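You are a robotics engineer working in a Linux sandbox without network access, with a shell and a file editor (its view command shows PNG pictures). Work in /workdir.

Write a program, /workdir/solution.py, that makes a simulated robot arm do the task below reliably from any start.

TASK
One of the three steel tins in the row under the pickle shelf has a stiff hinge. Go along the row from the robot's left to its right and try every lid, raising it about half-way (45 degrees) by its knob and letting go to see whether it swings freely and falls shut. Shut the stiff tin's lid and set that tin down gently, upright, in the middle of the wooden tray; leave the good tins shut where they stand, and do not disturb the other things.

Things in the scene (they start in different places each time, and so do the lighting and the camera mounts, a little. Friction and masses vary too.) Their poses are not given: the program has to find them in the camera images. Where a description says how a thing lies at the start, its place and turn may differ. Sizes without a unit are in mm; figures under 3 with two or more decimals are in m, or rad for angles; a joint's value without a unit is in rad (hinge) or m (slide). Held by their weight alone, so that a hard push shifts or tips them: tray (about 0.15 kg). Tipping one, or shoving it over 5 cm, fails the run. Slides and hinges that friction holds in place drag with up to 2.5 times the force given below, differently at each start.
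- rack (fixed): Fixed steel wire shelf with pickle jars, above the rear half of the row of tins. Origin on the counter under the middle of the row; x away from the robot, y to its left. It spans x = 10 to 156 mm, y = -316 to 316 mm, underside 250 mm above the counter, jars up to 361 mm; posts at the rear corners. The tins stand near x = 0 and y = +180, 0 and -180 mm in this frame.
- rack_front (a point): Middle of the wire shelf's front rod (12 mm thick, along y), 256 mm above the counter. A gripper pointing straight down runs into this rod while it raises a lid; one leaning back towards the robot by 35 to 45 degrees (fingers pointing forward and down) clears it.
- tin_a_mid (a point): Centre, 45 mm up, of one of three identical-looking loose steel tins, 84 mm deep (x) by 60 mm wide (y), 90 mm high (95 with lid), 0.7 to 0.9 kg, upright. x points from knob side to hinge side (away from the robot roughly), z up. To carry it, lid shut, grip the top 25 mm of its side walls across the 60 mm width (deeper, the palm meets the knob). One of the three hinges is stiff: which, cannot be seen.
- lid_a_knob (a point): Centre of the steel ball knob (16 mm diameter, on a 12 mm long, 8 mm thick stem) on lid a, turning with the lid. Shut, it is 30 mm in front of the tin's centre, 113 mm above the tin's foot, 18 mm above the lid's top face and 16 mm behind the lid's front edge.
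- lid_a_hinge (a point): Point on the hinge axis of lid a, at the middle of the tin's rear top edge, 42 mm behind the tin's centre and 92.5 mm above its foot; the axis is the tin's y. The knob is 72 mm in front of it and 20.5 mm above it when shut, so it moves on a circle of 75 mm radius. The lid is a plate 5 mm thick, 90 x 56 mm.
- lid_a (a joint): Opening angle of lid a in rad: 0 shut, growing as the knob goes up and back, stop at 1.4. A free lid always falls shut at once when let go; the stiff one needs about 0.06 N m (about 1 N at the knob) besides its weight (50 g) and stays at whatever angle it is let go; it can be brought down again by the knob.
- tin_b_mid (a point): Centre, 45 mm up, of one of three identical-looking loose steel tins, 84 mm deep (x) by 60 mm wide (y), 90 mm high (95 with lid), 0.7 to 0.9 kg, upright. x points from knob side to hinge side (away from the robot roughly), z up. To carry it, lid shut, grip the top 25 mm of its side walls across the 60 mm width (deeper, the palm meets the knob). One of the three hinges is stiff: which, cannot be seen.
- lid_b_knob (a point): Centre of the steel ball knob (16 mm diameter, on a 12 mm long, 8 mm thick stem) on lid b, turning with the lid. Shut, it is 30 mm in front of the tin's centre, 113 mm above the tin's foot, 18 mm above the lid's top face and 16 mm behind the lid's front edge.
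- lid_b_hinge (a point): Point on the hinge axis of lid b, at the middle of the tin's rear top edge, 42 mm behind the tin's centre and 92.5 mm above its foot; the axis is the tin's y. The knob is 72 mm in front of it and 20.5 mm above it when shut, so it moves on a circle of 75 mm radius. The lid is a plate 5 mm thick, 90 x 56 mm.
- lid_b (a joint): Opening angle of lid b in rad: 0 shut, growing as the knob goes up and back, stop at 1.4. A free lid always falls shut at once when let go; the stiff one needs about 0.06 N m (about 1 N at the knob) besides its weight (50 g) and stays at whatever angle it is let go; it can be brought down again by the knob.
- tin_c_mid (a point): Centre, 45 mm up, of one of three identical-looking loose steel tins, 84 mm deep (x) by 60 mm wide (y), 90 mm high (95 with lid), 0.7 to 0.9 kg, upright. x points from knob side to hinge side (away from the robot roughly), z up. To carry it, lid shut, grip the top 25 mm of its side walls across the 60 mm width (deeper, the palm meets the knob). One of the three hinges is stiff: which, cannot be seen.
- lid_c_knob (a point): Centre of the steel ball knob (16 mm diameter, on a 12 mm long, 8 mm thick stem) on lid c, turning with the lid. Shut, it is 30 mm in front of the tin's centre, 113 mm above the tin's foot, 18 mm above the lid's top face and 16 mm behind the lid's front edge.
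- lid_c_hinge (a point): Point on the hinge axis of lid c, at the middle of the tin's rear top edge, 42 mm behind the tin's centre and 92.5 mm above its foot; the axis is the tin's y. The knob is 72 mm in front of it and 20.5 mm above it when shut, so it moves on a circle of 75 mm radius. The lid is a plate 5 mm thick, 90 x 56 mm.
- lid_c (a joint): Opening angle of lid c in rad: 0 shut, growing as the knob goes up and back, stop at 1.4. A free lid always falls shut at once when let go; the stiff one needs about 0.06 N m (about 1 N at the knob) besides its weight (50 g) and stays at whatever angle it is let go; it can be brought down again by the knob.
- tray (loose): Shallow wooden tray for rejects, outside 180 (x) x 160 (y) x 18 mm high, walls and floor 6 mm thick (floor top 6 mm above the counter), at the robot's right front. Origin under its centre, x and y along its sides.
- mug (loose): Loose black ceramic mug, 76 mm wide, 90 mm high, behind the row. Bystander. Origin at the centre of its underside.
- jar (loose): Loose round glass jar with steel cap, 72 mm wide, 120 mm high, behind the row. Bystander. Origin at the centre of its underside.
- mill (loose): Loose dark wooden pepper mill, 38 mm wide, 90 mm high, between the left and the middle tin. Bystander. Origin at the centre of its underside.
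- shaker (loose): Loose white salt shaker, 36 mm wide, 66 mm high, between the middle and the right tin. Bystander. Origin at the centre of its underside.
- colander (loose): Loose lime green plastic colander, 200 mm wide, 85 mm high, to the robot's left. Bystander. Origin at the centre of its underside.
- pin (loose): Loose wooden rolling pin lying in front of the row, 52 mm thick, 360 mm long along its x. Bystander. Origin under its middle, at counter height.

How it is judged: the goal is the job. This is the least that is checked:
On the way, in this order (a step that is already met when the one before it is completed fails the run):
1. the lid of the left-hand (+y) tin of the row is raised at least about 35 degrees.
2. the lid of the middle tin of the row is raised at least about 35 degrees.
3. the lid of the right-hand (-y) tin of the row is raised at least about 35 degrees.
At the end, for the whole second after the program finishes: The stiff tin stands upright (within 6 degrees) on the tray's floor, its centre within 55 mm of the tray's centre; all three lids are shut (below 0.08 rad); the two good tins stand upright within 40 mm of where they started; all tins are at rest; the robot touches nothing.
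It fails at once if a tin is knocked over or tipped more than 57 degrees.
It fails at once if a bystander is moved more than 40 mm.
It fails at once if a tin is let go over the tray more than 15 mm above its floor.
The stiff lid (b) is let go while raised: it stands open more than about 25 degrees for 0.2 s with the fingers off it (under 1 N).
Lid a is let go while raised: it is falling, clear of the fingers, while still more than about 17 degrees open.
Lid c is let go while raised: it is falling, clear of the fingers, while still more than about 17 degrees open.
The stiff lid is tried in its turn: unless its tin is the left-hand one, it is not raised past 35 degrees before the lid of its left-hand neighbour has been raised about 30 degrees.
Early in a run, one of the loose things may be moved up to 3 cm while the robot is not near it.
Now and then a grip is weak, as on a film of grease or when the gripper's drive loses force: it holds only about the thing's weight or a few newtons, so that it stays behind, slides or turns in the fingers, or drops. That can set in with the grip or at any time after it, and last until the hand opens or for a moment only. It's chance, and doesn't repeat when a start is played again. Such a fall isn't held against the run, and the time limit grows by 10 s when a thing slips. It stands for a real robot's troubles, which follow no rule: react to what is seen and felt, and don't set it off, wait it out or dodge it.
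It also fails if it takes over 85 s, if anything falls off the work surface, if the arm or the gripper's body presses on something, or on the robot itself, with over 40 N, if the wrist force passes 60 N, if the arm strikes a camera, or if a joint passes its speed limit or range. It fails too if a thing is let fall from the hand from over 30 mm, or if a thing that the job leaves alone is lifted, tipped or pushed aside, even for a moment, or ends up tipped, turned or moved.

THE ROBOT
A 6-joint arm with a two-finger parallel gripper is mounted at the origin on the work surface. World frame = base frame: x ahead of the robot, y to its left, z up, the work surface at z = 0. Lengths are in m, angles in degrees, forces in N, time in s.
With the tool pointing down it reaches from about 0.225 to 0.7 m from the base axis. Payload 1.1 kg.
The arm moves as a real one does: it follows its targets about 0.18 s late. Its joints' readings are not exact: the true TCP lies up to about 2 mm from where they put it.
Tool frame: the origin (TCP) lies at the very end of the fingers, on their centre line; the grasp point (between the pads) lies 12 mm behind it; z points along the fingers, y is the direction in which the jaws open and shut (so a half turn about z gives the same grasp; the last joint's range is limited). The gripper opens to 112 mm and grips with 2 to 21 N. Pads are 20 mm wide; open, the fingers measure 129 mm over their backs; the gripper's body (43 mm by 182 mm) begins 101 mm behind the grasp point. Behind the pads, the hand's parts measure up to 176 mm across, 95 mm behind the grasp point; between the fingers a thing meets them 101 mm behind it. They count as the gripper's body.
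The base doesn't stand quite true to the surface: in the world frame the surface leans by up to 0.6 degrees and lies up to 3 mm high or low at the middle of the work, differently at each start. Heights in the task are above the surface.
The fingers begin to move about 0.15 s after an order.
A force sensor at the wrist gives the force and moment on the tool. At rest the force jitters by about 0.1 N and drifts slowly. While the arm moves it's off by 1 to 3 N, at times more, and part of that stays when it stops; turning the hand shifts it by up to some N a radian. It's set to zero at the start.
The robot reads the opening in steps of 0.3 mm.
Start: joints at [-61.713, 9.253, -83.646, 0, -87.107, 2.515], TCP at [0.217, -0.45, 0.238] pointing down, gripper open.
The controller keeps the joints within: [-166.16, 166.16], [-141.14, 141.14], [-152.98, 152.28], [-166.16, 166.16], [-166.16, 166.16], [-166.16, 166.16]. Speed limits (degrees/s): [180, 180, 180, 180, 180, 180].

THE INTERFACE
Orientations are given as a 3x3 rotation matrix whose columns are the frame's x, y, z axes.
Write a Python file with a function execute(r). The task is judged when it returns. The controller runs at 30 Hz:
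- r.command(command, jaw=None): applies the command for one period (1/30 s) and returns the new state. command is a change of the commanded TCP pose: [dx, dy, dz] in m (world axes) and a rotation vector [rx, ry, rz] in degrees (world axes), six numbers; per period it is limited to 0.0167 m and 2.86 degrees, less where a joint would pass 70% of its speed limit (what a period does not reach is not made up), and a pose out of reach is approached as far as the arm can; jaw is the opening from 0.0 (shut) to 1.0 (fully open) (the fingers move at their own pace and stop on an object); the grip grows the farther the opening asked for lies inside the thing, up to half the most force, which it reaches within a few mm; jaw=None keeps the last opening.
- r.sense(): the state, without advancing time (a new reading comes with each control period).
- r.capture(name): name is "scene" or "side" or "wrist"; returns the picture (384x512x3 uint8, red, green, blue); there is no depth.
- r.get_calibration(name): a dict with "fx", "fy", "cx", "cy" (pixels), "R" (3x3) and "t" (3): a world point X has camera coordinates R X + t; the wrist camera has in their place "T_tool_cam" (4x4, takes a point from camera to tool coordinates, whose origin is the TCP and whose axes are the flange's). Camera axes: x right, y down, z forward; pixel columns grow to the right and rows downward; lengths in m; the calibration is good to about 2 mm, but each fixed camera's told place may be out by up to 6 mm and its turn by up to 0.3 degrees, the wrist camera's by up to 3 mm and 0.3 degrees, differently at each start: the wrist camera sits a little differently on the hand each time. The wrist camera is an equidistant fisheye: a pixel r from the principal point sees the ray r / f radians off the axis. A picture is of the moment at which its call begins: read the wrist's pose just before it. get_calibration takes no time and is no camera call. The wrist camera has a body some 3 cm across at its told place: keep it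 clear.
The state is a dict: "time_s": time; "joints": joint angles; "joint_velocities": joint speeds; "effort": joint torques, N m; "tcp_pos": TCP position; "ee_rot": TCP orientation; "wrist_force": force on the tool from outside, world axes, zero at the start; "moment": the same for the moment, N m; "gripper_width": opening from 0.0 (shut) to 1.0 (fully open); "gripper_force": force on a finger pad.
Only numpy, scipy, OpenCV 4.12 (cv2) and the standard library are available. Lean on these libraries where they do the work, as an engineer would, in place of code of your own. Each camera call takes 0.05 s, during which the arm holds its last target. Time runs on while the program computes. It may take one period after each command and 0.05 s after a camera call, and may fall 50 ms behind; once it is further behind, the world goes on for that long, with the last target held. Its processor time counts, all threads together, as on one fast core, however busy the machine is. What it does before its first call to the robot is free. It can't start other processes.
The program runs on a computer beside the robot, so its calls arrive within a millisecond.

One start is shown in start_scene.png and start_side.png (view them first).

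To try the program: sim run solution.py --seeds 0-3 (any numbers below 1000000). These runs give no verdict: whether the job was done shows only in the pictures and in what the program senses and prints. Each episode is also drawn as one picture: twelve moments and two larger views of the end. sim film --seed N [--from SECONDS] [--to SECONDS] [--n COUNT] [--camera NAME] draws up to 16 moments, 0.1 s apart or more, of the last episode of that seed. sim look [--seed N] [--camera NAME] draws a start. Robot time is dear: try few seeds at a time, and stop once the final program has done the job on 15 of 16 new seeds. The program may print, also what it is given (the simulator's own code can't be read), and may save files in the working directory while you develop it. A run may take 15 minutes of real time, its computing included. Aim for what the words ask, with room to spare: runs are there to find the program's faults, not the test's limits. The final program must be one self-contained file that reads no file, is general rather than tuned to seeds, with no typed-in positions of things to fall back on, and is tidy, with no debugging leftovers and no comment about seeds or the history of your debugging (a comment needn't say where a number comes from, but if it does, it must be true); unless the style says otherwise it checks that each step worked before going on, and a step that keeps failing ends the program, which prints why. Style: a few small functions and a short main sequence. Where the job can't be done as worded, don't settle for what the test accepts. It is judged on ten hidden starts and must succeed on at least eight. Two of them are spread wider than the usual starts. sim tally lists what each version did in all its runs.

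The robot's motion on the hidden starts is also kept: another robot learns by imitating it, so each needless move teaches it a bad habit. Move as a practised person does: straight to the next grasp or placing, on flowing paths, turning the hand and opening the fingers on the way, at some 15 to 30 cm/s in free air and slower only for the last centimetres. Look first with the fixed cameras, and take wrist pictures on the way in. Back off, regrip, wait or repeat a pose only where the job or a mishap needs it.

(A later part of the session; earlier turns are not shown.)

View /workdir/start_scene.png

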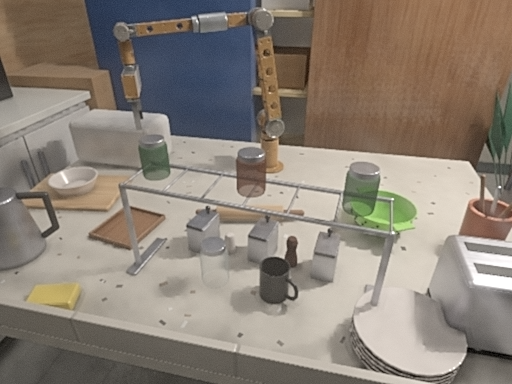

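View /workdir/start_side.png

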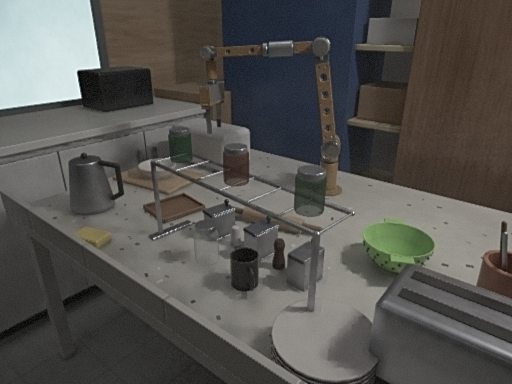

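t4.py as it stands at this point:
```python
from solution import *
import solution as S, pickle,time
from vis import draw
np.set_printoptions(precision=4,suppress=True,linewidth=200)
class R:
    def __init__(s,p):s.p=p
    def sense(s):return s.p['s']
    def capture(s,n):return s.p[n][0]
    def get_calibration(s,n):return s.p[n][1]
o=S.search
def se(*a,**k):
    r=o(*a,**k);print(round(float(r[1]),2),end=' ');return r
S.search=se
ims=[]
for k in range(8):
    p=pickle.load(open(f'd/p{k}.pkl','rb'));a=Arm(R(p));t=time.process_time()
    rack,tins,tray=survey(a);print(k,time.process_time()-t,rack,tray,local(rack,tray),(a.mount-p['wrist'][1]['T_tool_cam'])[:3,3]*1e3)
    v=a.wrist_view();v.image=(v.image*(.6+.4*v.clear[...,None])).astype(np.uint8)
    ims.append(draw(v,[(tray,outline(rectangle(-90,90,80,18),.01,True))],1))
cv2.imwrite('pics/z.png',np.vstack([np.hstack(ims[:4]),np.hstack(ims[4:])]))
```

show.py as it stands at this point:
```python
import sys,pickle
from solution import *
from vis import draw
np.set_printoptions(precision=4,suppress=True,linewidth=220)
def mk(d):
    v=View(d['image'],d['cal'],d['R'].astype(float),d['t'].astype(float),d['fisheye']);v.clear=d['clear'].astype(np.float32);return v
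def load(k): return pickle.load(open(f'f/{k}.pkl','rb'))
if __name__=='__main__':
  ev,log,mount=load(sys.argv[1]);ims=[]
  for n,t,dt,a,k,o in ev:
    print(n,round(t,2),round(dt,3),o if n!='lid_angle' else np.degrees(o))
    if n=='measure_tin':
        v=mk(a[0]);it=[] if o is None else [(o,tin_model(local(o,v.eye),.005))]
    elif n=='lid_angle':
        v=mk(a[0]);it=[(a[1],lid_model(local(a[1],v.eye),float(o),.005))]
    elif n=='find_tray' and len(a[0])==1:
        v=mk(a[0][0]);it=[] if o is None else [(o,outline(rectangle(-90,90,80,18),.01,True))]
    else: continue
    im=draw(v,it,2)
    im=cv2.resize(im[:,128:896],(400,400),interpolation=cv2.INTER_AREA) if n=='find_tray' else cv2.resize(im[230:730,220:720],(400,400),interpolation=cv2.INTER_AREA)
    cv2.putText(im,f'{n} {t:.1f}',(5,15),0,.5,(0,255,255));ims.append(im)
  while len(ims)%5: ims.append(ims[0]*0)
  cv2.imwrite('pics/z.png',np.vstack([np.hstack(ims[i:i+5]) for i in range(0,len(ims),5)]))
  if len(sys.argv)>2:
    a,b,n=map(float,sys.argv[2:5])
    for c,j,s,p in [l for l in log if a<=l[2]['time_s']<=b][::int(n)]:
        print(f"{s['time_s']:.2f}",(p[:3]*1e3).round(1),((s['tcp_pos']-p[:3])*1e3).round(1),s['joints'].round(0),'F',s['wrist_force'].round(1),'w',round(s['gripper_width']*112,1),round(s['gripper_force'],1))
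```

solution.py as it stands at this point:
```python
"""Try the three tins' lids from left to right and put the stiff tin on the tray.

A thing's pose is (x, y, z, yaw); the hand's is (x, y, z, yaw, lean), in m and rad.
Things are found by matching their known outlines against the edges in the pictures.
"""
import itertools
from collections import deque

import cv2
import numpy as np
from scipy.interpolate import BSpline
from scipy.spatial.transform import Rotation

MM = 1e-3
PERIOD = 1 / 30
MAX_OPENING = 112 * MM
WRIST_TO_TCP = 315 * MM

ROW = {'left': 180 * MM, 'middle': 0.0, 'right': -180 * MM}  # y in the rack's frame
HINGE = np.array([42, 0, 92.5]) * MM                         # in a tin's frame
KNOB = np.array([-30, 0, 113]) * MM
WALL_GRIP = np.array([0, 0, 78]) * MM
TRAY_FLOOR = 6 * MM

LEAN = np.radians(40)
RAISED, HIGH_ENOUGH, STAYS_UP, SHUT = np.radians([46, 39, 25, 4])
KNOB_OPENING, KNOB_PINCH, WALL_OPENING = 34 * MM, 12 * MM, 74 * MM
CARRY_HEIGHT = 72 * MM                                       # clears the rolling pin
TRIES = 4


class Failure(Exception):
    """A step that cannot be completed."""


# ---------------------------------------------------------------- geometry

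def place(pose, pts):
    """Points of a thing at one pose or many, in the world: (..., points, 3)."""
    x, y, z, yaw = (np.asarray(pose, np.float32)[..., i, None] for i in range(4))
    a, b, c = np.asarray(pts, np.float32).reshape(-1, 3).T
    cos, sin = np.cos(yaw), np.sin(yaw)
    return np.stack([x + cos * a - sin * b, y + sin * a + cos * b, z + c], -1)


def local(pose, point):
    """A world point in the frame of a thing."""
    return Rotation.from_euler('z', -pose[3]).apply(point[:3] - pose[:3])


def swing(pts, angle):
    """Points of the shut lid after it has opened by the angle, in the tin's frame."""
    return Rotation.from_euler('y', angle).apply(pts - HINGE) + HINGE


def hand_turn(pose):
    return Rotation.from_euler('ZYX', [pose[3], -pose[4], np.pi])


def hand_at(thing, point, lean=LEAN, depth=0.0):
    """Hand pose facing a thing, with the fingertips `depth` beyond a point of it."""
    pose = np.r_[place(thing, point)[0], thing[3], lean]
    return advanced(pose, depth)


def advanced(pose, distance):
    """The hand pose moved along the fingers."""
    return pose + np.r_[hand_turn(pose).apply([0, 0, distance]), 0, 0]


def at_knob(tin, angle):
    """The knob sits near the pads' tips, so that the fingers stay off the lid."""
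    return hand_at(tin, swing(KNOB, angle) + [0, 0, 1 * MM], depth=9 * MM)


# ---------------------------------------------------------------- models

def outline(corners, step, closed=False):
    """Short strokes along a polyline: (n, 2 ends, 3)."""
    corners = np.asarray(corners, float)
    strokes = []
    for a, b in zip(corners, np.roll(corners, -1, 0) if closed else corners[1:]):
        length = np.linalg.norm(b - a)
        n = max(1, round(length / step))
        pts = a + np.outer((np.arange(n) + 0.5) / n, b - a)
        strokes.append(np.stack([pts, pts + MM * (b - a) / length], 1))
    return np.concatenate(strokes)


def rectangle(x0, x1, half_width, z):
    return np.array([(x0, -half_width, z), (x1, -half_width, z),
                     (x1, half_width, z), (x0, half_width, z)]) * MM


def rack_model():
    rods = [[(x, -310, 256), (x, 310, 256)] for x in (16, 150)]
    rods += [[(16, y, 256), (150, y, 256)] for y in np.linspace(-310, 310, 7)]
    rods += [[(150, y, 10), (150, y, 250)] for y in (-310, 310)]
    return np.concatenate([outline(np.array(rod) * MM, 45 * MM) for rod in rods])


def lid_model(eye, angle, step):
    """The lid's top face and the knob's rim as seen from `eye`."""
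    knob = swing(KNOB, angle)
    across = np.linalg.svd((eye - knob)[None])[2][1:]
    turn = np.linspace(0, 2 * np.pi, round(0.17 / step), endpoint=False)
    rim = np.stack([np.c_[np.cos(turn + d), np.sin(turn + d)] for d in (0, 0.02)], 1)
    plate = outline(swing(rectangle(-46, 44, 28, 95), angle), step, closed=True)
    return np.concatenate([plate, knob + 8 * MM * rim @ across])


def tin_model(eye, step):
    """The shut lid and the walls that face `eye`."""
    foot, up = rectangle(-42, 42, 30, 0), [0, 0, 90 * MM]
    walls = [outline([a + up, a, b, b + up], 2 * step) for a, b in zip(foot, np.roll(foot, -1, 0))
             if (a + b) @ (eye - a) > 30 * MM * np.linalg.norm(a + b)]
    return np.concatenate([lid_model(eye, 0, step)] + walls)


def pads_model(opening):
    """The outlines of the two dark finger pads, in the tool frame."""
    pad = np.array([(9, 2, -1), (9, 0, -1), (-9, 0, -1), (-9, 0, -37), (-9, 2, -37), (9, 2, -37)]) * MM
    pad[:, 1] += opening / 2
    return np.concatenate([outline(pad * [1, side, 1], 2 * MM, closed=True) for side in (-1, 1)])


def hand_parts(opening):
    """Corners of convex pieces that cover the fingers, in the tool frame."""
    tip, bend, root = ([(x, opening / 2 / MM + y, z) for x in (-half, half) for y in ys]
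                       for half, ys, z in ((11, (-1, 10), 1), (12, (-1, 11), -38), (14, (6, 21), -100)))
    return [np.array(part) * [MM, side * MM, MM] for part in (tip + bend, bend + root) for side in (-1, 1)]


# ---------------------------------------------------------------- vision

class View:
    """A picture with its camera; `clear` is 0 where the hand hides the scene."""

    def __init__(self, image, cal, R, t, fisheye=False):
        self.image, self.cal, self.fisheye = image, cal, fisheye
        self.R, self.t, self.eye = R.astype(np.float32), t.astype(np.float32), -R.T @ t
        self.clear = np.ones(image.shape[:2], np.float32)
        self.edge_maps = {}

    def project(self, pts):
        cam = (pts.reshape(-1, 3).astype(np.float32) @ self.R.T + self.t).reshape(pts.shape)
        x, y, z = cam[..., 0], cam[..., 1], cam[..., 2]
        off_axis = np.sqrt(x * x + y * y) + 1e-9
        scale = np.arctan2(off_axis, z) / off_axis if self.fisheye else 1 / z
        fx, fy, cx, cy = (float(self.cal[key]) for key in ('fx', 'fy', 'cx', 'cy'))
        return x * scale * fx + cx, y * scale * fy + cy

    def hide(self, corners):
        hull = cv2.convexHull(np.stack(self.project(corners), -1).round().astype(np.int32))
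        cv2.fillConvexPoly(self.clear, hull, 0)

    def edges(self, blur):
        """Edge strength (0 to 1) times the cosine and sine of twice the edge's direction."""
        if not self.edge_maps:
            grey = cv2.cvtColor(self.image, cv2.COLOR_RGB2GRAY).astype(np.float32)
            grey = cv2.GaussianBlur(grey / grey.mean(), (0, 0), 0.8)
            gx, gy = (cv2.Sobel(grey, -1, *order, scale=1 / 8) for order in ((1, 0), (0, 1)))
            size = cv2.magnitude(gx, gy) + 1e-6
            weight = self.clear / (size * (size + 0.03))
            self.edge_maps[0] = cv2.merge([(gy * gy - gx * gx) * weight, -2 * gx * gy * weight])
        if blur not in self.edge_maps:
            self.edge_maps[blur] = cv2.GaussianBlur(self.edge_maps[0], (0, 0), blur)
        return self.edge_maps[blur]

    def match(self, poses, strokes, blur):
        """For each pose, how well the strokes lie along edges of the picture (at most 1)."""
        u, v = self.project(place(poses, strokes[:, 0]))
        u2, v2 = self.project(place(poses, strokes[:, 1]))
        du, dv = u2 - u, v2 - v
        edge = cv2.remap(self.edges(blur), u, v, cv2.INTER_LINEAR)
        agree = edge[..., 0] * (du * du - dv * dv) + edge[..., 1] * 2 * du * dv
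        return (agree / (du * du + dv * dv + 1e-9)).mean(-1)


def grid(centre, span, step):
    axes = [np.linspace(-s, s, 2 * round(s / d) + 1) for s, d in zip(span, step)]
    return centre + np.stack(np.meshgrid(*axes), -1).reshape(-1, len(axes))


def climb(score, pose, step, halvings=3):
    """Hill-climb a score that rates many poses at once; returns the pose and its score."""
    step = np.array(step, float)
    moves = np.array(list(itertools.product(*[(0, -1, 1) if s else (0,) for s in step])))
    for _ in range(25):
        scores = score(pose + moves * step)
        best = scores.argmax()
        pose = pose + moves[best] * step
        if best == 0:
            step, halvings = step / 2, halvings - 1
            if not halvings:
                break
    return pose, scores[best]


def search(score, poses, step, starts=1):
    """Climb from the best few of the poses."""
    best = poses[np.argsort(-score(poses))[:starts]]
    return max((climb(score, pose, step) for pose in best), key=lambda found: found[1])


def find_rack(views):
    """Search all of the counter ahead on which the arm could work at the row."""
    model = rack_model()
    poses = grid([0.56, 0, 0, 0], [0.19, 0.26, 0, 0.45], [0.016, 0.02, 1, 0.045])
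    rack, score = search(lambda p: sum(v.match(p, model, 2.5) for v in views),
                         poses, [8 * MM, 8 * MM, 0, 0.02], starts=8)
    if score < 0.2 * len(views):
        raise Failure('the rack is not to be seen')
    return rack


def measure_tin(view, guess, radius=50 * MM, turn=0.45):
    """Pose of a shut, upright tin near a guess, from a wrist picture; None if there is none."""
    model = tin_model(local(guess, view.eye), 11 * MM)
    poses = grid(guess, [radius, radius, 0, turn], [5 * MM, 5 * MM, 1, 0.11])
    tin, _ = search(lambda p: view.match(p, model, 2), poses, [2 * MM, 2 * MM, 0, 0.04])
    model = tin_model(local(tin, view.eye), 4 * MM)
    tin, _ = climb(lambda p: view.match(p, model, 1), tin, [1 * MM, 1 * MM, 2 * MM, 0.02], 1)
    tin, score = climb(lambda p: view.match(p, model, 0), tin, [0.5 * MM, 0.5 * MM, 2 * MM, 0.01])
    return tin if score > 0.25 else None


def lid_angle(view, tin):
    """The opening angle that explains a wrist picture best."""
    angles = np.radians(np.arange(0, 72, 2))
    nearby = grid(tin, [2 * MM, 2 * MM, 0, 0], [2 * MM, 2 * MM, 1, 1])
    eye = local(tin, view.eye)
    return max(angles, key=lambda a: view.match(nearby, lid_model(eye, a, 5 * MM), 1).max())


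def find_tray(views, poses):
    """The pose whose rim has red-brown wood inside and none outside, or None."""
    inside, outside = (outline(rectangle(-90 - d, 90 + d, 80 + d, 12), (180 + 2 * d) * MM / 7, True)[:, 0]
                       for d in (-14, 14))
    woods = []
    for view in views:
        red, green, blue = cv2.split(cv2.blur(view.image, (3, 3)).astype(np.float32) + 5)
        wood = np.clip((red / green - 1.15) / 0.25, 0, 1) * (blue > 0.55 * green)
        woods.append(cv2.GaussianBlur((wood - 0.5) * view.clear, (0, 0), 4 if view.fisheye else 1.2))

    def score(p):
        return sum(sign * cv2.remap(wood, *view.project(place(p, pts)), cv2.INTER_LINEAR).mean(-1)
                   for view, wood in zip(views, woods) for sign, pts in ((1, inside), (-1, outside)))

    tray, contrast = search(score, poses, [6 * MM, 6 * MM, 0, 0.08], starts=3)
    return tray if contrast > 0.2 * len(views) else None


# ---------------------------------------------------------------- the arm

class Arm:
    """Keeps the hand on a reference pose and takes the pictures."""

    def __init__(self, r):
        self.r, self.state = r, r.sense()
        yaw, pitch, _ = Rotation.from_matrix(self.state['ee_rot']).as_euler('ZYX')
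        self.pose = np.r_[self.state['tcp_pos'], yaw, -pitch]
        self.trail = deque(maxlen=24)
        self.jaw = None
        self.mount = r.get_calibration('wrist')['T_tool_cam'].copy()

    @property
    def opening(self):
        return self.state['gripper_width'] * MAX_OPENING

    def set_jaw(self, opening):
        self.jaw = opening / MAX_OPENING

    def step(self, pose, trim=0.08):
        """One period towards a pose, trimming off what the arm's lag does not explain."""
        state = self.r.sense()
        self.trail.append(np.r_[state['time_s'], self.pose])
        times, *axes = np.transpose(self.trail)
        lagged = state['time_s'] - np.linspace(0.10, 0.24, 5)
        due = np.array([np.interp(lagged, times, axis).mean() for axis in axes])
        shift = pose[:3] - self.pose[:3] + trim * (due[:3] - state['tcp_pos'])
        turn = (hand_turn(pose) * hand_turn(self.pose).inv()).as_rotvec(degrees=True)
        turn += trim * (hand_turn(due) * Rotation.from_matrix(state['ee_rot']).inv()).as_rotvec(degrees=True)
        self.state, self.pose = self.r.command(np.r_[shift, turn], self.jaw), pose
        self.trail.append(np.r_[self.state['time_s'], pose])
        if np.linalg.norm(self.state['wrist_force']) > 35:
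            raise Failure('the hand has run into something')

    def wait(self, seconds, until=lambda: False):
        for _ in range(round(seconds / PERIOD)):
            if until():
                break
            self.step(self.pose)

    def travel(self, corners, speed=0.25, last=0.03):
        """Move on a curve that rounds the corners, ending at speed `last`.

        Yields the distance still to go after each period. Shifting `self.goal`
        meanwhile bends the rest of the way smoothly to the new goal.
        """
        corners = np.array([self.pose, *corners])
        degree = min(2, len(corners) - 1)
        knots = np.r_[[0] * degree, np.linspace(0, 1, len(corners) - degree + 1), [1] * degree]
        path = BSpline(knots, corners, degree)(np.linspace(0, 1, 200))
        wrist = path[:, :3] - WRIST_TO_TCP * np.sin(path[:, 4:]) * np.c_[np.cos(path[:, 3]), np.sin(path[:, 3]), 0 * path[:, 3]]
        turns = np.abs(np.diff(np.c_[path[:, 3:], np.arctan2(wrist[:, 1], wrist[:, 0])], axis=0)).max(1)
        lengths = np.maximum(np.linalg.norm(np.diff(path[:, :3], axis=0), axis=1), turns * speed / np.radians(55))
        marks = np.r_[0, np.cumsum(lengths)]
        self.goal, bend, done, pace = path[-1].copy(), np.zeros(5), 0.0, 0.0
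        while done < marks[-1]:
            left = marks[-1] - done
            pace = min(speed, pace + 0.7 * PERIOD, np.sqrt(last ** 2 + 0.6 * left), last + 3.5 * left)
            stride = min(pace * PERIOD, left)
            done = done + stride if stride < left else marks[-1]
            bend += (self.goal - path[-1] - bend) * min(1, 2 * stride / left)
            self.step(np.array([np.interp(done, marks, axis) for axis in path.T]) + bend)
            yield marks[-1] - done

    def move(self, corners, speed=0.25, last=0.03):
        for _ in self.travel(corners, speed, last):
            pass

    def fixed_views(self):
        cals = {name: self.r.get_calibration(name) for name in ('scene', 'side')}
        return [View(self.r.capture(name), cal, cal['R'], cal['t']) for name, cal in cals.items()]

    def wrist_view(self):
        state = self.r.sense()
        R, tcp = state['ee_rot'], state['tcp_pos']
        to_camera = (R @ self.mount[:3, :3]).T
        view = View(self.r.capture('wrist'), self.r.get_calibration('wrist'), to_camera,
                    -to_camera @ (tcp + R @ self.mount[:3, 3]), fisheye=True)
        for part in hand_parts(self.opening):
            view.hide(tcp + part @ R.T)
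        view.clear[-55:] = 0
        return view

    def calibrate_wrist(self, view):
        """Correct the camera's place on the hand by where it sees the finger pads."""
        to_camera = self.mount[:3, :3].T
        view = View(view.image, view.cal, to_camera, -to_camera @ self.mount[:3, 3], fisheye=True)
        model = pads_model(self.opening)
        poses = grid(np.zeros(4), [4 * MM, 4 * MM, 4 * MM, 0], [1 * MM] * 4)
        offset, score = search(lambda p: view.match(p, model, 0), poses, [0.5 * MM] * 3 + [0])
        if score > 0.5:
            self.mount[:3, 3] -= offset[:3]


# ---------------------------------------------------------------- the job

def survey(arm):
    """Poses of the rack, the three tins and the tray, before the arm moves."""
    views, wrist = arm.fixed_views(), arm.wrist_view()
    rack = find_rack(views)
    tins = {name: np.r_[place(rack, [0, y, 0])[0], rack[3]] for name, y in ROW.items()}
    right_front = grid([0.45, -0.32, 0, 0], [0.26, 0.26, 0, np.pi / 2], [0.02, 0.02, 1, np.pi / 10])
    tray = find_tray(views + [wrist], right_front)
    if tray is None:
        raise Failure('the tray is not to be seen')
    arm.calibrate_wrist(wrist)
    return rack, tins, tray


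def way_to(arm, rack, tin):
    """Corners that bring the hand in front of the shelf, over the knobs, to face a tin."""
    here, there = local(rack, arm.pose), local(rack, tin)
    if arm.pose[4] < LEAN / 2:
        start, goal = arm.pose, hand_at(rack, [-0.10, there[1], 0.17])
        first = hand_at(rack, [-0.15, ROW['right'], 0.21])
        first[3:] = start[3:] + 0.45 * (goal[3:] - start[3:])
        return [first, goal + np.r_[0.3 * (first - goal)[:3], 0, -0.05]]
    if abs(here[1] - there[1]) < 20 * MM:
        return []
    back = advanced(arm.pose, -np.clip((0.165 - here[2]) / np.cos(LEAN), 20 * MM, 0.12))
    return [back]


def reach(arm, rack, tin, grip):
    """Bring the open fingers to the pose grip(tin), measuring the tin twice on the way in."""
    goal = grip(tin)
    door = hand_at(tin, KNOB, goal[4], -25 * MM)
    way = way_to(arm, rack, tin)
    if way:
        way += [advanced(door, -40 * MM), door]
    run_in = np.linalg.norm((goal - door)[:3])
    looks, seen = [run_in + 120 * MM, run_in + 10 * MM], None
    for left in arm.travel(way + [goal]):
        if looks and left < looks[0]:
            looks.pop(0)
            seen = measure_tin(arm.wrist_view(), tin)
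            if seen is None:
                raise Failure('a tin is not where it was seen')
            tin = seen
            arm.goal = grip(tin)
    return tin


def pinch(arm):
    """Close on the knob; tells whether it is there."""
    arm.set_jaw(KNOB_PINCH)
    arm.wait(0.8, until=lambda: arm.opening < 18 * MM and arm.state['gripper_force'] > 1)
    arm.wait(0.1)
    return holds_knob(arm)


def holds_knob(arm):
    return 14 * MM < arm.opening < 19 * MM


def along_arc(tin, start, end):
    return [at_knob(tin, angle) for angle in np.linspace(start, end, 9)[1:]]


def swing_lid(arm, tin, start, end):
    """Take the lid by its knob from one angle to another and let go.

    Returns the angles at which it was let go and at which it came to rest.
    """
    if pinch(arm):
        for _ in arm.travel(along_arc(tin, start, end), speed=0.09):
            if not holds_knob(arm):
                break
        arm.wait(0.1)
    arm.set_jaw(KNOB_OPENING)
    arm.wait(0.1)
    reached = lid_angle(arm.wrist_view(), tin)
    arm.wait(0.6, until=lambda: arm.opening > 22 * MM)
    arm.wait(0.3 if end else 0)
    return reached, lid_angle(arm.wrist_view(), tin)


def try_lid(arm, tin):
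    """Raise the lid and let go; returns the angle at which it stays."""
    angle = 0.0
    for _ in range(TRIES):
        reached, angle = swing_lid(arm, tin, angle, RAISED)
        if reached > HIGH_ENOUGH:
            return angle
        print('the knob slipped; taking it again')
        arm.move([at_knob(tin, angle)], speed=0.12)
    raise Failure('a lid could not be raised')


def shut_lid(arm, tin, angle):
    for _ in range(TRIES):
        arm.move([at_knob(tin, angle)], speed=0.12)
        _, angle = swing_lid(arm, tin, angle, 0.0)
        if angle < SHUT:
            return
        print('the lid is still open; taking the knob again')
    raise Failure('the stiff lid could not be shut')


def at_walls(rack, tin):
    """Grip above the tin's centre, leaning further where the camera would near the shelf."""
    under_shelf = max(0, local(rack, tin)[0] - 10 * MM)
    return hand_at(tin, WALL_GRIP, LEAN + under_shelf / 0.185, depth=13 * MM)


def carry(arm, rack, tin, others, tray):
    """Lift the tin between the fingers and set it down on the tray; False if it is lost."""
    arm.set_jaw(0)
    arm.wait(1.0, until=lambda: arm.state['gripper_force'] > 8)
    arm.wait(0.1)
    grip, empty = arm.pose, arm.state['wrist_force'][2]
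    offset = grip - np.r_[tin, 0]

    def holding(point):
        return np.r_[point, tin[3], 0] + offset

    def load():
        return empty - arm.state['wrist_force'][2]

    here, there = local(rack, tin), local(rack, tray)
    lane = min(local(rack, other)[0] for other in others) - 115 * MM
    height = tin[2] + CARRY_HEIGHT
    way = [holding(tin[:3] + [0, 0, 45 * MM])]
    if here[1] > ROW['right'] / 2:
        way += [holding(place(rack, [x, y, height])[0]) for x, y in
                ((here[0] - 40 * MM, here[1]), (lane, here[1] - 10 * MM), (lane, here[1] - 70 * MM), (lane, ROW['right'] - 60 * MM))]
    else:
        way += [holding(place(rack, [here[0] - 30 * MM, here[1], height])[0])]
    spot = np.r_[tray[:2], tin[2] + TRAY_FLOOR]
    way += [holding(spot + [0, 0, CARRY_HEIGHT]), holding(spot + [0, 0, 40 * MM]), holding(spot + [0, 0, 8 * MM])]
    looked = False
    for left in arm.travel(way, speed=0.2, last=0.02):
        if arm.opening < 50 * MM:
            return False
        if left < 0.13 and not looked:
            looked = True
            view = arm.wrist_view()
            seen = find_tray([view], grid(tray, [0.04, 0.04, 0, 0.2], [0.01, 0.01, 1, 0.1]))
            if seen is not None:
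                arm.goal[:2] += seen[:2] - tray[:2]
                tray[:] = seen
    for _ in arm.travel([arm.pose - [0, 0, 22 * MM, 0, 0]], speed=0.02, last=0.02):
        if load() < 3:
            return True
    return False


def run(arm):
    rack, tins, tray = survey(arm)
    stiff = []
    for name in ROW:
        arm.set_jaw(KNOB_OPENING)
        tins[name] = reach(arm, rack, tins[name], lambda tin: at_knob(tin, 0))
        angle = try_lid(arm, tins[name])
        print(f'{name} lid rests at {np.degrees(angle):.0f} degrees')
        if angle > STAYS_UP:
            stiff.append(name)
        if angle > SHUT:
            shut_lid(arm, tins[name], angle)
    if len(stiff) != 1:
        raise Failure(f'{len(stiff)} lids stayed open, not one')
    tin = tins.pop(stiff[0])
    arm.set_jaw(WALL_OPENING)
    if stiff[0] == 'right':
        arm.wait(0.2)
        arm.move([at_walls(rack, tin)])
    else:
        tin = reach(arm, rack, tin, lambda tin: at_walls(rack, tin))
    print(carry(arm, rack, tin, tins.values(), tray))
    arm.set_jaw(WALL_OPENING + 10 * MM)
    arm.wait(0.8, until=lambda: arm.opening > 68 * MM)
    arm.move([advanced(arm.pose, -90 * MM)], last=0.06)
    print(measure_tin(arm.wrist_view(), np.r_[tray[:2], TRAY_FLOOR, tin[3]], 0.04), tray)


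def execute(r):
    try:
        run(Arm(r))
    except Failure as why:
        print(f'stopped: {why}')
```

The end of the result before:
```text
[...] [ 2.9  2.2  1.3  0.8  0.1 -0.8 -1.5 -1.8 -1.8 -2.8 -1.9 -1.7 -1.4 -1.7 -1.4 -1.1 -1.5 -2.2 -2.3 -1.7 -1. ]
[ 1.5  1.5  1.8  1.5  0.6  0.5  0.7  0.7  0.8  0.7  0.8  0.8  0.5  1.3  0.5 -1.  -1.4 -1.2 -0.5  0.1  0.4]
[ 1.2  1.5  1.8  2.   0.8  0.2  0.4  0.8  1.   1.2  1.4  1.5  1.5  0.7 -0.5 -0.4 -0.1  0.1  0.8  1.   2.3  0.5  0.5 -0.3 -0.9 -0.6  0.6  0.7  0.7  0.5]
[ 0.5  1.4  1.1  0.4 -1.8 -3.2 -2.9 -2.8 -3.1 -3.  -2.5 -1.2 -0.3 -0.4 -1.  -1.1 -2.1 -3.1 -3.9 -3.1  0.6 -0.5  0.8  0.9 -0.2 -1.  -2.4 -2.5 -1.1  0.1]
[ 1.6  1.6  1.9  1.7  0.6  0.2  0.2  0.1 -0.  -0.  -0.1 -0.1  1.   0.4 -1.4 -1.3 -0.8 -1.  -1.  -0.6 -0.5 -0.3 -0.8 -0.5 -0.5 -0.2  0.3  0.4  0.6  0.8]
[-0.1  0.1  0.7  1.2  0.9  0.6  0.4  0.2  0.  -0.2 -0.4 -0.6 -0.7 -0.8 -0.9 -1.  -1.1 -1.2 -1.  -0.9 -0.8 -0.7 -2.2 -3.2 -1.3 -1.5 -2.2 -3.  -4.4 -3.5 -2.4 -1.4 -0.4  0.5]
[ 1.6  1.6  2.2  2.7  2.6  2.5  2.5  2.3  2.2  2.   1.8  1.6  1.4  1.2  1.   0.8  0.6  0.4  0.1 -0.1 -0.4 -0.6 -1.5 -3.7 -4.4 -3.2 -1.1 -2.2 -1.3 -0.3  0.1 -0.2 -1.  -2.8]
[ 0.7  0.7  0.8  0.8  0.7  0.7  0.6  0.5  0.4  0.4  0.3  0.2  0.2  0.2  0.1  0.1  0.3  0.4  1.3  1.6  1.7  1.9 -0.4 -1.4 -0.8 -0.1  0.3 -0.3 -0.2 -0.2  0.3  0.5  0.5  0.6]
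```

```bash
cd /workdir; python3 - <<'E'
s=open('solution.py').read()
def between(a,b,new):
    global s
    i=s.index(a);j=s.index(b,i) if b else len(s);s=s[:i]+new+s[j:]
between('LEAN = np','class Failure','''LEAN = np.radians(40)
RAISED, STAYS_UP, LOOKS_SHUT = np.radians([48, 25, 10])
KNOB_OPENING, KNOB_PINCH, WALL_OPENING = 34 * MM, 11 * MM, 74 * MM
CARRY_HEIGHT = 75 * MM                                       # clears the rolling pin
TRIES = 4


''')
between('def lid_model','def pads_model','''def knob_rim(sight, count=32):
    """The ball's rim about its centre, as seen along a line of sight."""
    across = np.linalg.svd(sight[None])[2][1:]
    turn = np.linspace(0, 2 * np.pi, count, endpoint=False)
    return 8 * MM * np.stack([np.c_[np.cos(turn + d), np.sin(turn + d)] for d in (0, 0.02)], 1) @ across


def tin_model(eye, step):
    """The shut lid, its knob and the walls that face `eye`."""
    foot, up = rectangle(-42, 42, 30, 0), [0, 0, 90 * MM]
    walls = [outline([a + up, a, b, b + up], 2 * step) for a, b in zip(foot, np.roll(foot, -1, 0))
             if (a + b) @ (eye - a) > 30 * MM * np.linalg.norm(a + b)]
    lid = outline(rectangle(-46, 44, 28, 95), step, closed=True)
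    return np.concatenate([lid, KNOB + knob_rim(eye - KNOB, round(0.17 / step))] + walls)


''')
between('def measure_tin','# ---------------------------------------------------------------- the arm','''def find_tin(view, guess, radius=50 * MM, turn=0.45):
    """Pose of a shut, upright tin near a guess and at its height; None if there is none."""
    model = tin_model(local(guess, view.eye), 11 * MM)
    poses = grid(guess, [radius, radius, 0, turn], [5 * MM, 5 * MM, 1, 0.11])
    tin, _ = search(lambda p: view.match(p, model, 2), poses, [2 * MM, 2 * MM, 0, 0.04], starts=3)
    eye = local(tin, view.eye)
    model, rim = tin_model(eye, 4 * MM), KNOB + knob_rim(eye - KNOB)
    tin, score = climb(lambda p: view.match(p, model, 1), tin, [1 * MM, 1 * MM, 0, 0.02])
    tin, _ = climb(lambda p: view.match(p, rim, 1), tin, [0.5 * MM, 0.5 * MM, 0, 0])
    return tin if score > 0.2 else None


def settle_height(sightings):
    """The last of some (view, tin) sightings, slid along its line of sight to where they agree."""
    tin, count = sightings[-1][1], len(sightings)
    knobs = np.array([place(seen, KNOB)[0] for _, seen in sightings])
    sights = knobs - [view.eye for view, _ in sightings]
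    slopes = sights / sights[:, 2:]
    spread, drift = (v - v.mean(0) for v in (knobs + slopes * (tin[2] + KNOB[2] - knobs[:, 2:]), slopes))
    rise = -(spread * drift).sum() / ((drift ** 2).sum() + 0.02 * count / 2)
    return tin + np.r_[slopes[-1] * np.clip(rise, -7 * MM, 7 * MM), 0]


def lid_angle(view, tin):
    """The opening angle at which the knob is seen on its circle about the hinge."""
    angles = np.radians(np.arange(-12, 70, 0.75))
    circle = np.array([swing(KNOB, angle) for angle in angles])
    centres = place(tin, circle[:, None] + np.outer(np.arange(-5, 6) * MM, [0, 1, 0]))
    scores = view.match(np.c_[centres, np.zeros(len(centres))], knob_rim(view.eye - centres.mean(0)), 0)
    return max(0.0, angles[scores.reshape(len(angles), -1).max(1).argmax()])


def find_tray(views, poses):
    """The pose whose rim has brown wood inside and none outside, or None."""
    inside, rim, outside = (outline(rectangle(-90 - d, 90 + d, 80 + d, 16), step, closed=True)
                            for d, step in ((-14, 22 * MM), (0, 6 * MM), (14, 28 * MM)))
    woods = []
    for view in views:
        colour = cv2.blur(view.image, (3, 3)).astype(np.float32) + 5
        redness = np.log(colour[..., 0] / colour[..., 1])
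        wood = np.clip((redness - np.median(redness[::4, ::4]) - 0.06) / 0.15, 0, 1)
        woods.append(cv2.GaussianBlur((wood - 0.5) * view.clear, (0, 0), 4 if view.fisheye else 1.2))

    def contrast(p):
        return sum(sign * cv2.remap(wood, *view.project(place(p, band[:, 0])), cv2.INTER_LINEAR).mean(-1)
                   for view, wood in zip(views, woods) for sign, band in ((1, inside), (-1, outside)))

    tray, score = search(contrast, poses, [6 * MM, 6 * MM, 0, 0.08], starts=3)
    if score < 0.15 * len(views):
        return None
    nearby = grid(tray, [18 * MM, 18 * MM, 0, 0.12], [3 * MM, 3 * MM, 1, 0.04])
    return search(lambda p: contrast(p) + 2 * views[-1].match(p, rim, 1), nearby, [1 * MM, 1 * MM, 0, 0.02])[0]


''')
s=s.replace('''    def step(self, pose, trim=0.08):
        """One period towards a pose, trimming off what the arm's lag does not explain."""
        state = self.r.sense()
''','''    def step(self, pose):
        """One period towards a pose, slowly trimming off what the arm's lag does not explain."""
        state, trim = self.r.sense(), 0.0 if self.yielding else 0.03
''').replace("np.linspace(0.10, 0.24, 5)","np.linspace(0.09, 0.28, 5)").replace("        self.jaw = None\n","        self.jaw = None\n        self.yielding = False  # set in contact, where the arm's own give should not be fought\n")
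s=s.replace('''    def set_jaw''','''    @property
    def push(self):
        """Upward force on the hand."""
        return self.state['wrist_force'][2]

    def set_jaw''')
s=s.replace('''    def fixed_views''','''    def lower_until(self, felt, reach):
        """Creep down until felt() stays true at rest; False if it does not within the reach."""
        bottom, steady = self.pose[2] - reach, 0
        while steady < 3 and self.pose[2] > bottom:
            steady = steady + 1 if felt() else 0
            self.step(self.pose - [0, 0, 0 if steady else 0.025 * PERIOD, 0, 0])
        return steady == 3

    def fixed_views''')
between('def way_to',None,'''def way_along_row(arm, rack, tin):
    """Corners that lead the hand over the knobs and in front of the shelf towards a tin."""
    if arm.pose[4] > LEAN / 2:
        return [advanced(arm.pose, -max(20 * MM, (0.165 - arm.pose[2]) / np.cos(LEAN)))]
    near = hand_at(rack, [-0.15, ROW['right'], 0.21])
    far = hand_at(rack, [-0.11, local(rack, tin)[1] - 0.1, 0.18])
    near[3:] += 0.55 * (arm.pose[3:] - near[3:])
    return [near, far]


def reach(arm, way, tin, grip):
    """Bring the open fingers along a way to the pose grip(tin), measuring the tin on the way in."""
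    goal = grip(tin)
    door = hand_at(tin, KNOB, goal[4], -25 * MM)
    run_in = np.linalg.norm((goal - door)[:3])
    looks = [run_in + 160 * MM, run_in + 10 * MM] if way else [run_in + 10 * MM]
    sightings = []
    for left in arm.travel(way + [advanced(door, -40 * MM), door, goal]):
        if looks and left < looks[0]:
            view = arm.wrist_view()
            seen = find_tin(view, tin)
            if seen is not None:
                looks.pop(0)
                sightings.append((view, seen))
                tin = settle_height(sightings)
                arm.goal = grip(tin)
            elif left < run_in:
                raise Failure('a tin is not where it should be')
    return tin


def holds_knob(arm):
    return 13.5 * MM < arm.opening < 19 * MM


def swing_lid(arm, tin, start, end):
    """Take the knob, move the lid between two angles and let go; tells whether the knob was held."""
    rest = arm.push
    arm.set_jaw(KNOB_PINCH)
    arm.yielding = True
    arm.wait(0.8, until=lambda: arm.opening < 18 * MM and arm.state['gripper_force'] > 3)
    arc = [at_knob(tin, angle) for angle in np.linspace(start, end, 9)[1:]]
    held = holds_knob(arm) and all(holds_knob(arm) for _ in arm.travel(arc, speed=0.09))
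    if held and end == 0:
        held = arm.lower_until(lambda: arm.push > rest + 5, 15 * MM)
    elif held:
        arm.wait(0.15)
        held = holds_knob(arm)
    arm.set_jaw(KNOB_OPENING)
    arm.wait(0.8, until=lambda: arm.opening > 22 * MM)
    arm.yielding = False
    return held


def try_lid(arm, tin):
    """Raise the lid and let go; returns the tin's pose and the angle at which the lid stays."""
    angle = 0.0
    for _ in range(TRIES):
        held = swing_lid(arm, tin, angle, RAISED)
        arm.wait(0.27)
        angle = lid_angle(arm.wrist_view(), tin)
        if held:
            return tin, angle
        print('the knob slipped; taking it again')
        if angle < LOOKS_SHUT:
            tin, angle = reach(arm, [], tin, at_knob), 0.0
        else:
            arm.move([at_knob(tin, angle)])
    raise Failure('a lid could not be raised')


def shut_lid(arm, tin, angle):
    for _ in range(TRIES):
        arm.move([at_knob(tin, angle)])
        held = swing_lid(arm, tin, angle, 0.0)
        angle = lid_angle(arm.wrist_view(), tin)
        if held and angle < STAYS_UP:
            return
        print('the lid may still be open; taking the knob again')
    raise Failure('the stiff lid could not be shut')


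def way_to_tray(rack, tin, others, spot):
    """Corners for the tin's foot: up, out in front of the tins still to be passed, and down."""
    x, y, z = local(rack, tin)
    ahead = [p for p in (local(rack, other) for other in others) if p[1] < y + 60 * MM]
    flat = [(x - 40 * MM, y)] if x > -60 * MM and y > ROW['right'] - 60 * MM else []
    if ahead:
        lane, end = min(x, min(p[0] for p in ahead) - 115 * MM), min(p[1] for p in ahead) - 60 * MM
        flat += [(lane, y - 10 * MM), (lane, y - 70 * MM)] if flat else []
        flat += [(lane, end)]
    return ([tin[:3] + [0, 0, 50 * MM]] + [place(rack, [*p, z + CARRY_HEIGHT])[0] for p in flat]
            + [spot + [0, 0, height] for height in (CARRY_HEIGHT, 40 * MM, 6 * MM)])


def look_at_tray(arm, tray, tin):
    """The tray's pose from a wrist picture in which a tin hides part of it."""
    view = arm.wrist_view()
    view.hide(place(tin, np.r_[rectangle(-50, 50, 34, 0), rectangle(-50, 50, 34, 98)]))
    seen = find_tray([view], grid(tray, [40 * MM, 40 * MM, 0, 0.1], [8 * MM, 8 * MM, 1, 0.1]))
    return tray if seen is None else seen


def carry(arm, rack, tin, others, tray):
    """Grip the tin and set it down on the tray, stopping if it is lost.

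    Returns the tin's pose when it was last felt and the tray's pose.
    """
    empty = arm.push
    arm.set_jaw(0)
    arm.wait(0.8, until=lambda: arm.state['gripper_force'] > 8)
    offset = arm.pose[:3] - tin[:3]
    spot = np.r_[tray[:2], np.mean([other[2] for other in others]) + TRAY_FLOOR]
    way = [np.r_[corner + offset, arm.pose[3:]] for corner in way_to_tray(rack, tin, others, spot)]
    start, light, looked = tin, 0, False
    for left in arm.travel(way, speed=0.2, last=0.025):
        foot = np.r_[arm.state['tcp_pos'] - offset, tin[3]]
        light = light + 1 if arm.push > empty - 3 else 0
        if not light:
            tin = foot
        if light and left < 30 * MM:
            break
        if arm.opening < 50 * MM or light > 3 and foot[2] > start[2] + 20 * MM:
            print('the tin slipped out of the fingers')
            return tin, tray
        if left < 0.17 and not looked and not light:
            tray, looked = look_at_tray(arm, tray, foot), True
            arm.goal[:2] = tray[:2] + offset[:2]
    arm.yielding = True
    landed = arm.lower_until(lambda: arm.push > empty - 3, 45 * MM)
    arm.yielding = False
    if not landed:
        raise Failure('the tin did not come to rest on the tray')
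    return np.r_[arm.state['tcp_pos'] - offset, tin[3]], tray


def put_on_tray(arm, rack, tin, others, tray):
    """Move the tin to the middle of the tray, picking it up again if it ends anywhere else."""
    def at_walls(tin):
        """Grip above the tin's centre, leaning further where the camera would near the shelf."""
        x, y, _ = local(rack, tin)
        under_shelf = max(0, x - 10 * MM) if abs(y) < 0.35 else 0
        return hand_at(tin, WALL_GRIP, LEAN + under_shelf / 0.185, depth=13 * MM)

    counter = tin[2]
    arm.set_jaw(WALL_OPENING)
    if abs(local(tin, arm.pose)[1]) < 20 * MM:
        arm.wait(0.6, until=lambda: arm.opening > 55 * MM)
        arm.move([at_walls(tin)])
    else:
        tin = reach(arm, way_along_row(arm, rack, tin), tin, at_walls)
    for _ in range(TRIES):
        tin, tray = carry(arm, rack, tin, others, tray)
        arm.set_jaw(WALL_OPENING + 8 * MM)
        arm.wait(1.0, until=lambda: arm.opening > 67 * MM)
        tin[2] = counter + TRAY_FLOOR * (np.abs(local(tray, tin)[:2]).max() < 60 * MM)
        arm.move([hand_at(tin, KNOB, arm.pose[4], -40 * MM)], last=0.06)
        tin = find_tin(arm.wrist_view(), tin, radius=70 * MM, turn=0.8)
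        if tin is None:
            raise Failure('the stiff tin is no longer standing upright')
        miss = np.linalg.norm(tin[:2] - tray[:2])
        if miss < 25 * MM:
            print(f"the stiff tin stands {miss / MM:.0f} mm from the tray's centre")
            return
        arm.move([hand_at(tin, KNOB, arm.pose[4], -25 * MM), at_walls(tin)])
    raise Failure('the stiff tin keeps slipping')


def run(arm):
    rack, tins, tray = survey(arm)
    stiff = []
    arm.set_jaw(KNOB_OPENING)
    for name, tin in tins.items():
        tin = reach(arm, way_along_row(arm, rack, tin), tin, at_knob)
        tins[name], angle = try_lid(arm, tin)
        print(f'the {name} lid rests at {np.degrees(angle):.0f} degrees')
        if angle > STAYS_UP:
            stiff.append(name)
            shut_lid(arm, tins[name], angle)
    if len(stiff) != 1:
        raise Failure(f'{len(stiff)} lids stayed open, not one')
    tin = tins.pop(stiff[0])
    put_on_tray(arm, rack, tin, list(tins.values()), tray)


def execute(r):
    try:
        run(Arm(r))
    except Failure as why:
        print(f'stopped: {why}')
''')
s=s.replace("def at_knob(tin, angle):","def at_knob(tin, angle=0.0):").replace("[0, 0, 1 * MM], depth=9 * MM)","[0, 0, 1.5 * MM], depth=9 * MM)")
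open('solution.py','w').write(s)
E
cat > t5.py <<'E'
from show import *
import solution as S
for k in (0,1):
    ev=load(k)[0];sg=[]
    for n,t,dt,a,kw,o in ev:
        if n=='measure_tin':
            v=mk(a[0]);g=a[1].copy();g[2]=0;seen=find_tin(v,g);sg.append((v,seen));print(k,t,seen,settle_height(sg))
            if len(sg)==2: tin=settle_height(sg);sg=[]
        if n=='lid_angle': print('   lid',round(t,1),np.degrees(o),np.degrees(lid_angle(mk(a[0]),tin)))
E
python3 t5.py; OMP_NUM_THREADS=1 python3 t4.py
```

View /workdir/pics/z.png

```text
0 3.175 [ 0.6116  0.2401  0.     -0.225 ] [ 0.6116  0.2401  0.     -0.225 ]
0 3.725 [ 0.611   0.2384  0.     -0.2075] [ 0.6093  0.2381  0.0041 -0.2075]
   lid 5.7 44.0 43.5
   lid 6.2 44.0 43.5
   lid 7.8 4.0 1.5000000000000002
   lid 8.0 0.0 0.0
0 8.775 [ 0.5905  0.0583  0.     -0.025 ] [ 0.5905  0.0583  0.     -0.025 ]
0 9.2917 [ 0.5895  0.0586  0.     -0.0325] [ 0.5891  0.0587  0.0009 -0.0325]
   lid 11.3 64.0 64.5
   lid 11.8 0.0 0.0
0 12.5083 [ 0.5769 -0.1335  0.     -0.175 ] [ 0.5769 -0.1335  0.     -0.175 ]
0 13.0583 [ 0.5759 -0.1324  0.     -0.16  ] [ 0.5758 -0.1323  0.0004 -0.16  ]
   lid 15.0 44.0 45.0
   lid 15.5 0.0 0.0
0 16.9083 [ 0.608   0.243   0.     -0.2625] [ 0.608   0.243   0.     -0.2625]
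0 17.3917 [ 0.6089  0.2414  0.     -0.23  ] [ 0.6071  0.241   0.0046 -0.23  ]
0 24.925 [ 0.3695 -0.337   0.     -0.225 ] [ 0.3695 -0.337   0.     -0.225 ]
1 3.3667 [0.5619 0.2862 0.     0.0675] [0.5619 0.2862 0.     0.0675]
1 3.8833 [0.5614 0.2867 0.     0.0775] [ 0.5615  0.2867 -0.0004  0.0775]
   lid 5.9 42.0 11.25
   lid 6.3 2.0 10.5
1 7.0333 [0.5837 0.1035 0.     0.0875] [0.5837 0.1035 0.     0.0875]
1 7.55 [0.5826 0.1026 0.     0.0825] [ 0.5831  0.1026 -0.0017  0.0825]
   lid 9.6 44.0 34.5
   lid 10.0 0.0 0.0
1 10.6667 [ 0.596  -0.0678  0.      0.11  ] [ 0.596  -0.0678  0.      0.11  ]
1 11.1833 [ 0.5949 -0.0696  0.      0.08  ] [ 0.5955 -0.0695 -0.002   0.08  ]
   lid 13.2 44.0 45.75
   lid 13.7 44.0 45.75
   lid 15.2 12.000000000000002 0.0
   lid 15.4 12.000000000000002 0.0
   lid 16.7 12.000000000000002 0.0
   lid 16.9 12.000000000000002 0.0
   lid 18.3 29.999999999999996 0.0
   lid 18.4 34.0 0.0
   lid 20.0 36.0 0.0
   lid 20.1 48.00000000000001 0.0
0.74 1.93 3.19 0.67 0 0.19021303100000003 [ 0.5778  0.046   0.     -0.085 ] [ 0.3595 -0.3115  0.     -0.15  ] [-0.1872 -0.3747  0.    ] [ 0.625 -1.75   0.875]
0.77 1.94 3.21 0.71 1 0.166693095 [0.5918 0.106  0.     0.095 ] [ 0.5078 -0.2235  0.      0.12  ] [-0.115 -0.32   0.   ] [1.  1.  0.5]
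0.73 1.19 1.92 0.71 2 0.16281426900000007 [ 0.574  0.058  0.    -0.075] [ 0.3683 -0.327   0.     -1.7008] [-0.1763 -0.3993  0.    ] [ 1.625 -1.5   -0.375]
0.8 1.87 2.81 0.74 3 0.16957042999999994 [0.473 0.096 0.    0.015] [ 0.4382 -0.3335  0.     -0.1742] [-0.0412 -0.4289  0.    ] [-0.375 -1.     1.375]
0.8 1.8 2.92 0.72 4 0.17175769499999993 [ 0.6035  0.07    0.     -0.085 ] [ 0.461  -0.2783  0.      0.075 ] [-0.1124 -0.3591  0.    ] [-1.    -1.    -2.375]
0.81 1.45 2.2 0.73 5 0.170404306 [ 0.5977  0.092   0.     -0.03  ] [ 0.4165 -0.258   0.      0.2992] [-0.1706 -0.3553  0.    ] [-2.5  -1.75 -1.5 ]
0.81 1.97 3.29 0.73 6 0.16653107700000014 [ 0.5818  0.058   0.     -0.015 ] [ 0.446  -0.3255  0.      0.3442] [-0.1301 -0.3855  0.    ] [-0.125 -1.875  2.125]
0.86 1.44 2.28 0.73 7 0.17227844599999997 [ 0.5797  0.098   0.     -0.04  ] [ 0.426  -0.2407  0.     -0.065 ] [-0.14   -0.3446  0.    ] [ 0.125 -0.375  0.75 ]
```

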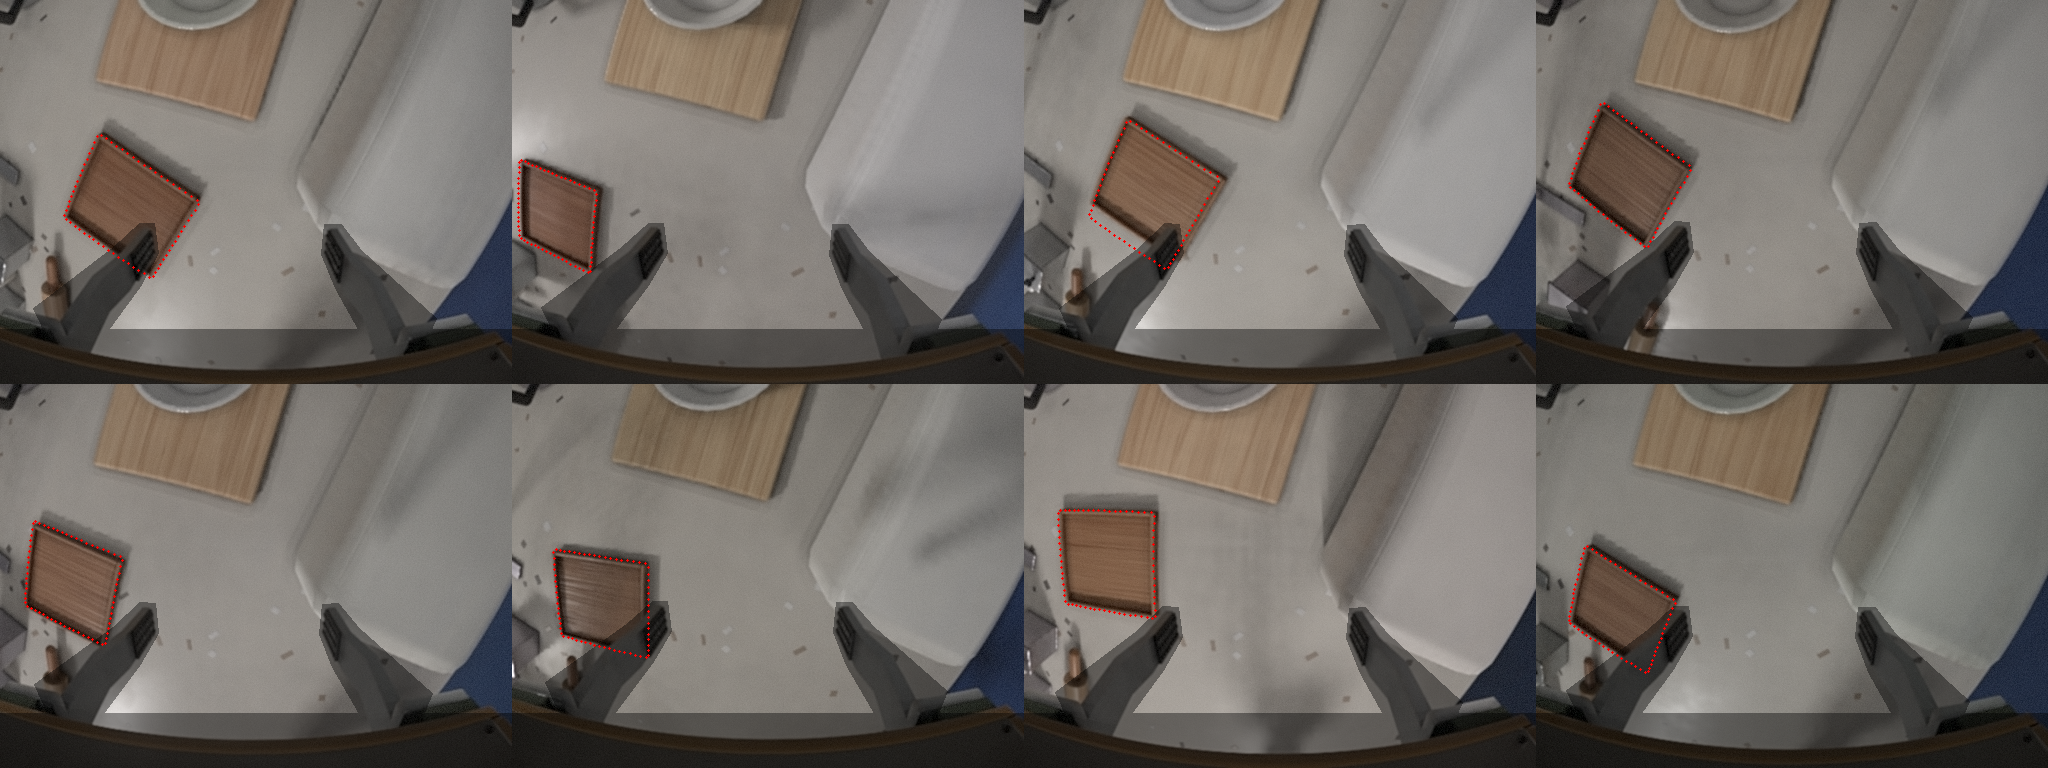

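```bash
cd /workdir; python3 - <<'E'
s=open('solution.py').read()
i=s.index('def settle_height');j=s.index('def lid_angle')
s=s[:i]+'''def triangulate(sightings):
    """The tin's pose from (view, tin) sightings, which all assumed the same height.

    The last one is slid along its line of sight to the height at which the knob's
    sightings agree, the less so the more alike the views are.
    """
    knobs = np.array([place(tin, KNOB)[0] for _, tin in sightings])
    sights = knobs - [view.eye for view, _ in sightings]
    slopes = sights / sights[:, 2:]
    apart, parting = knobs - knobs.mean(0), slopes - slopes.mean(0)
    rise = -(apart * parting).sum() / ((parting ** 2).sum() + 0.02)
    return sightings[-1][1] + np.r_[slopes[-1] * np.clip(rise, -7 * MM, 7 * MM), 0]


'''+s[j:]
s=s.replace("settle_height(","triangulate(")
s=s.replace('''[3 * MM, 3 * MM, 1, 0.04])
''','''[3 * MM, 3 * MM, 1, 0.04])
    nearby = np.r_[nearby, nearby + [0, 0, 0, np.pi / 2]]
''')
open('solution.py','w').write(s)
E
sed -i "s/'measure_tin'/'find_tin'/g" rec.py show.py
python3 - <<'E'
s=open('/workdir/show.py').read()
s=s.replace("it=[(a[1],lid_model(local(a[1],v.eye),float(o),.005))]","kn=swing(KNOB,float(o));it=[(a[1],kn+knob_rim(local(a[1],v.eye)-kn))]")
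open('/workdir/show.py','w').write(s)
E
mkdir -p old; mv f/* old/; cat solution.py rec.py > dev.py; sim run dev.py --seeds 1-4
```

```text
seed 1: ran (24.26 s, 0.29 s of it while the program computed)
  peaks (forces smoothed over 0.04 s; joint_speed as a share of its limit): {'wrist_N': 26.02, 'joint_speed': 0.7}
  printed:
    the left lid rests at 5 degrees
    the middle lid rests at 1 degrees
    the right lid rests at 47 degrees
    the tin slipped out of the fingers
    the stiff tin stands 16 mm from the tray's centre
    record 2
seed 2: ran (25.08 s, 0.28 s of it while the program computed)
  peaks (forces smoothed over 0.04 s; joint_speed as a share of its limit): {'wrist_N': 26.64, 'joint_speed': 0.68}
  printed:
    the left lid rests at 1 degrees
    the middle lid rests at 5 degrees
    the right lid rests at 47 degrees
    the tin slipped out of the fingers
    the stiff tin stands 2 mm from the tray's centre
    record 3
seed 3: ran (25.28 s, 0.3 s of it while the program computed)
  peaks (forces smoothed over 0.04 s; joint_speed as a share of its limit): {'wrist_N': 10.25, 'joint_speed': 0.56}
  printed:
    the left lid rests at 5 degrees
    the middle lid rests at 46 degrees
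    the right lid rests at 3 degrees
    the stiff tin stands 8 mm from the tray's centre
    record 0
seed 4: ran (24.44 s, 0.34 s of it while the program computed)
  peaks (forces smoothed over 0.04 s; joint_speed as a share of its limit): {'wrist_N': 26.83, 'joint_speed': 0.69}
  printed:
    the left lid rests at 0 degrees
    the middle lid rests at 4 degrees
    the right lid rests at 47 degrees
    the tin slipped out of the fingers
    the stiff tin stands 11 mm from the tray's centre
    record 1
seed 1 drawn, picture: /workdir/pics/film_16_1.png
seed 2 drawn, picture: /workdir/pics/film_16_2.png
seed 3 drawn, picture: /workdir/pics/film_16_3.png
seed 4 drawn, picture: /workdir/pics/film_16_4.png
4 run
```

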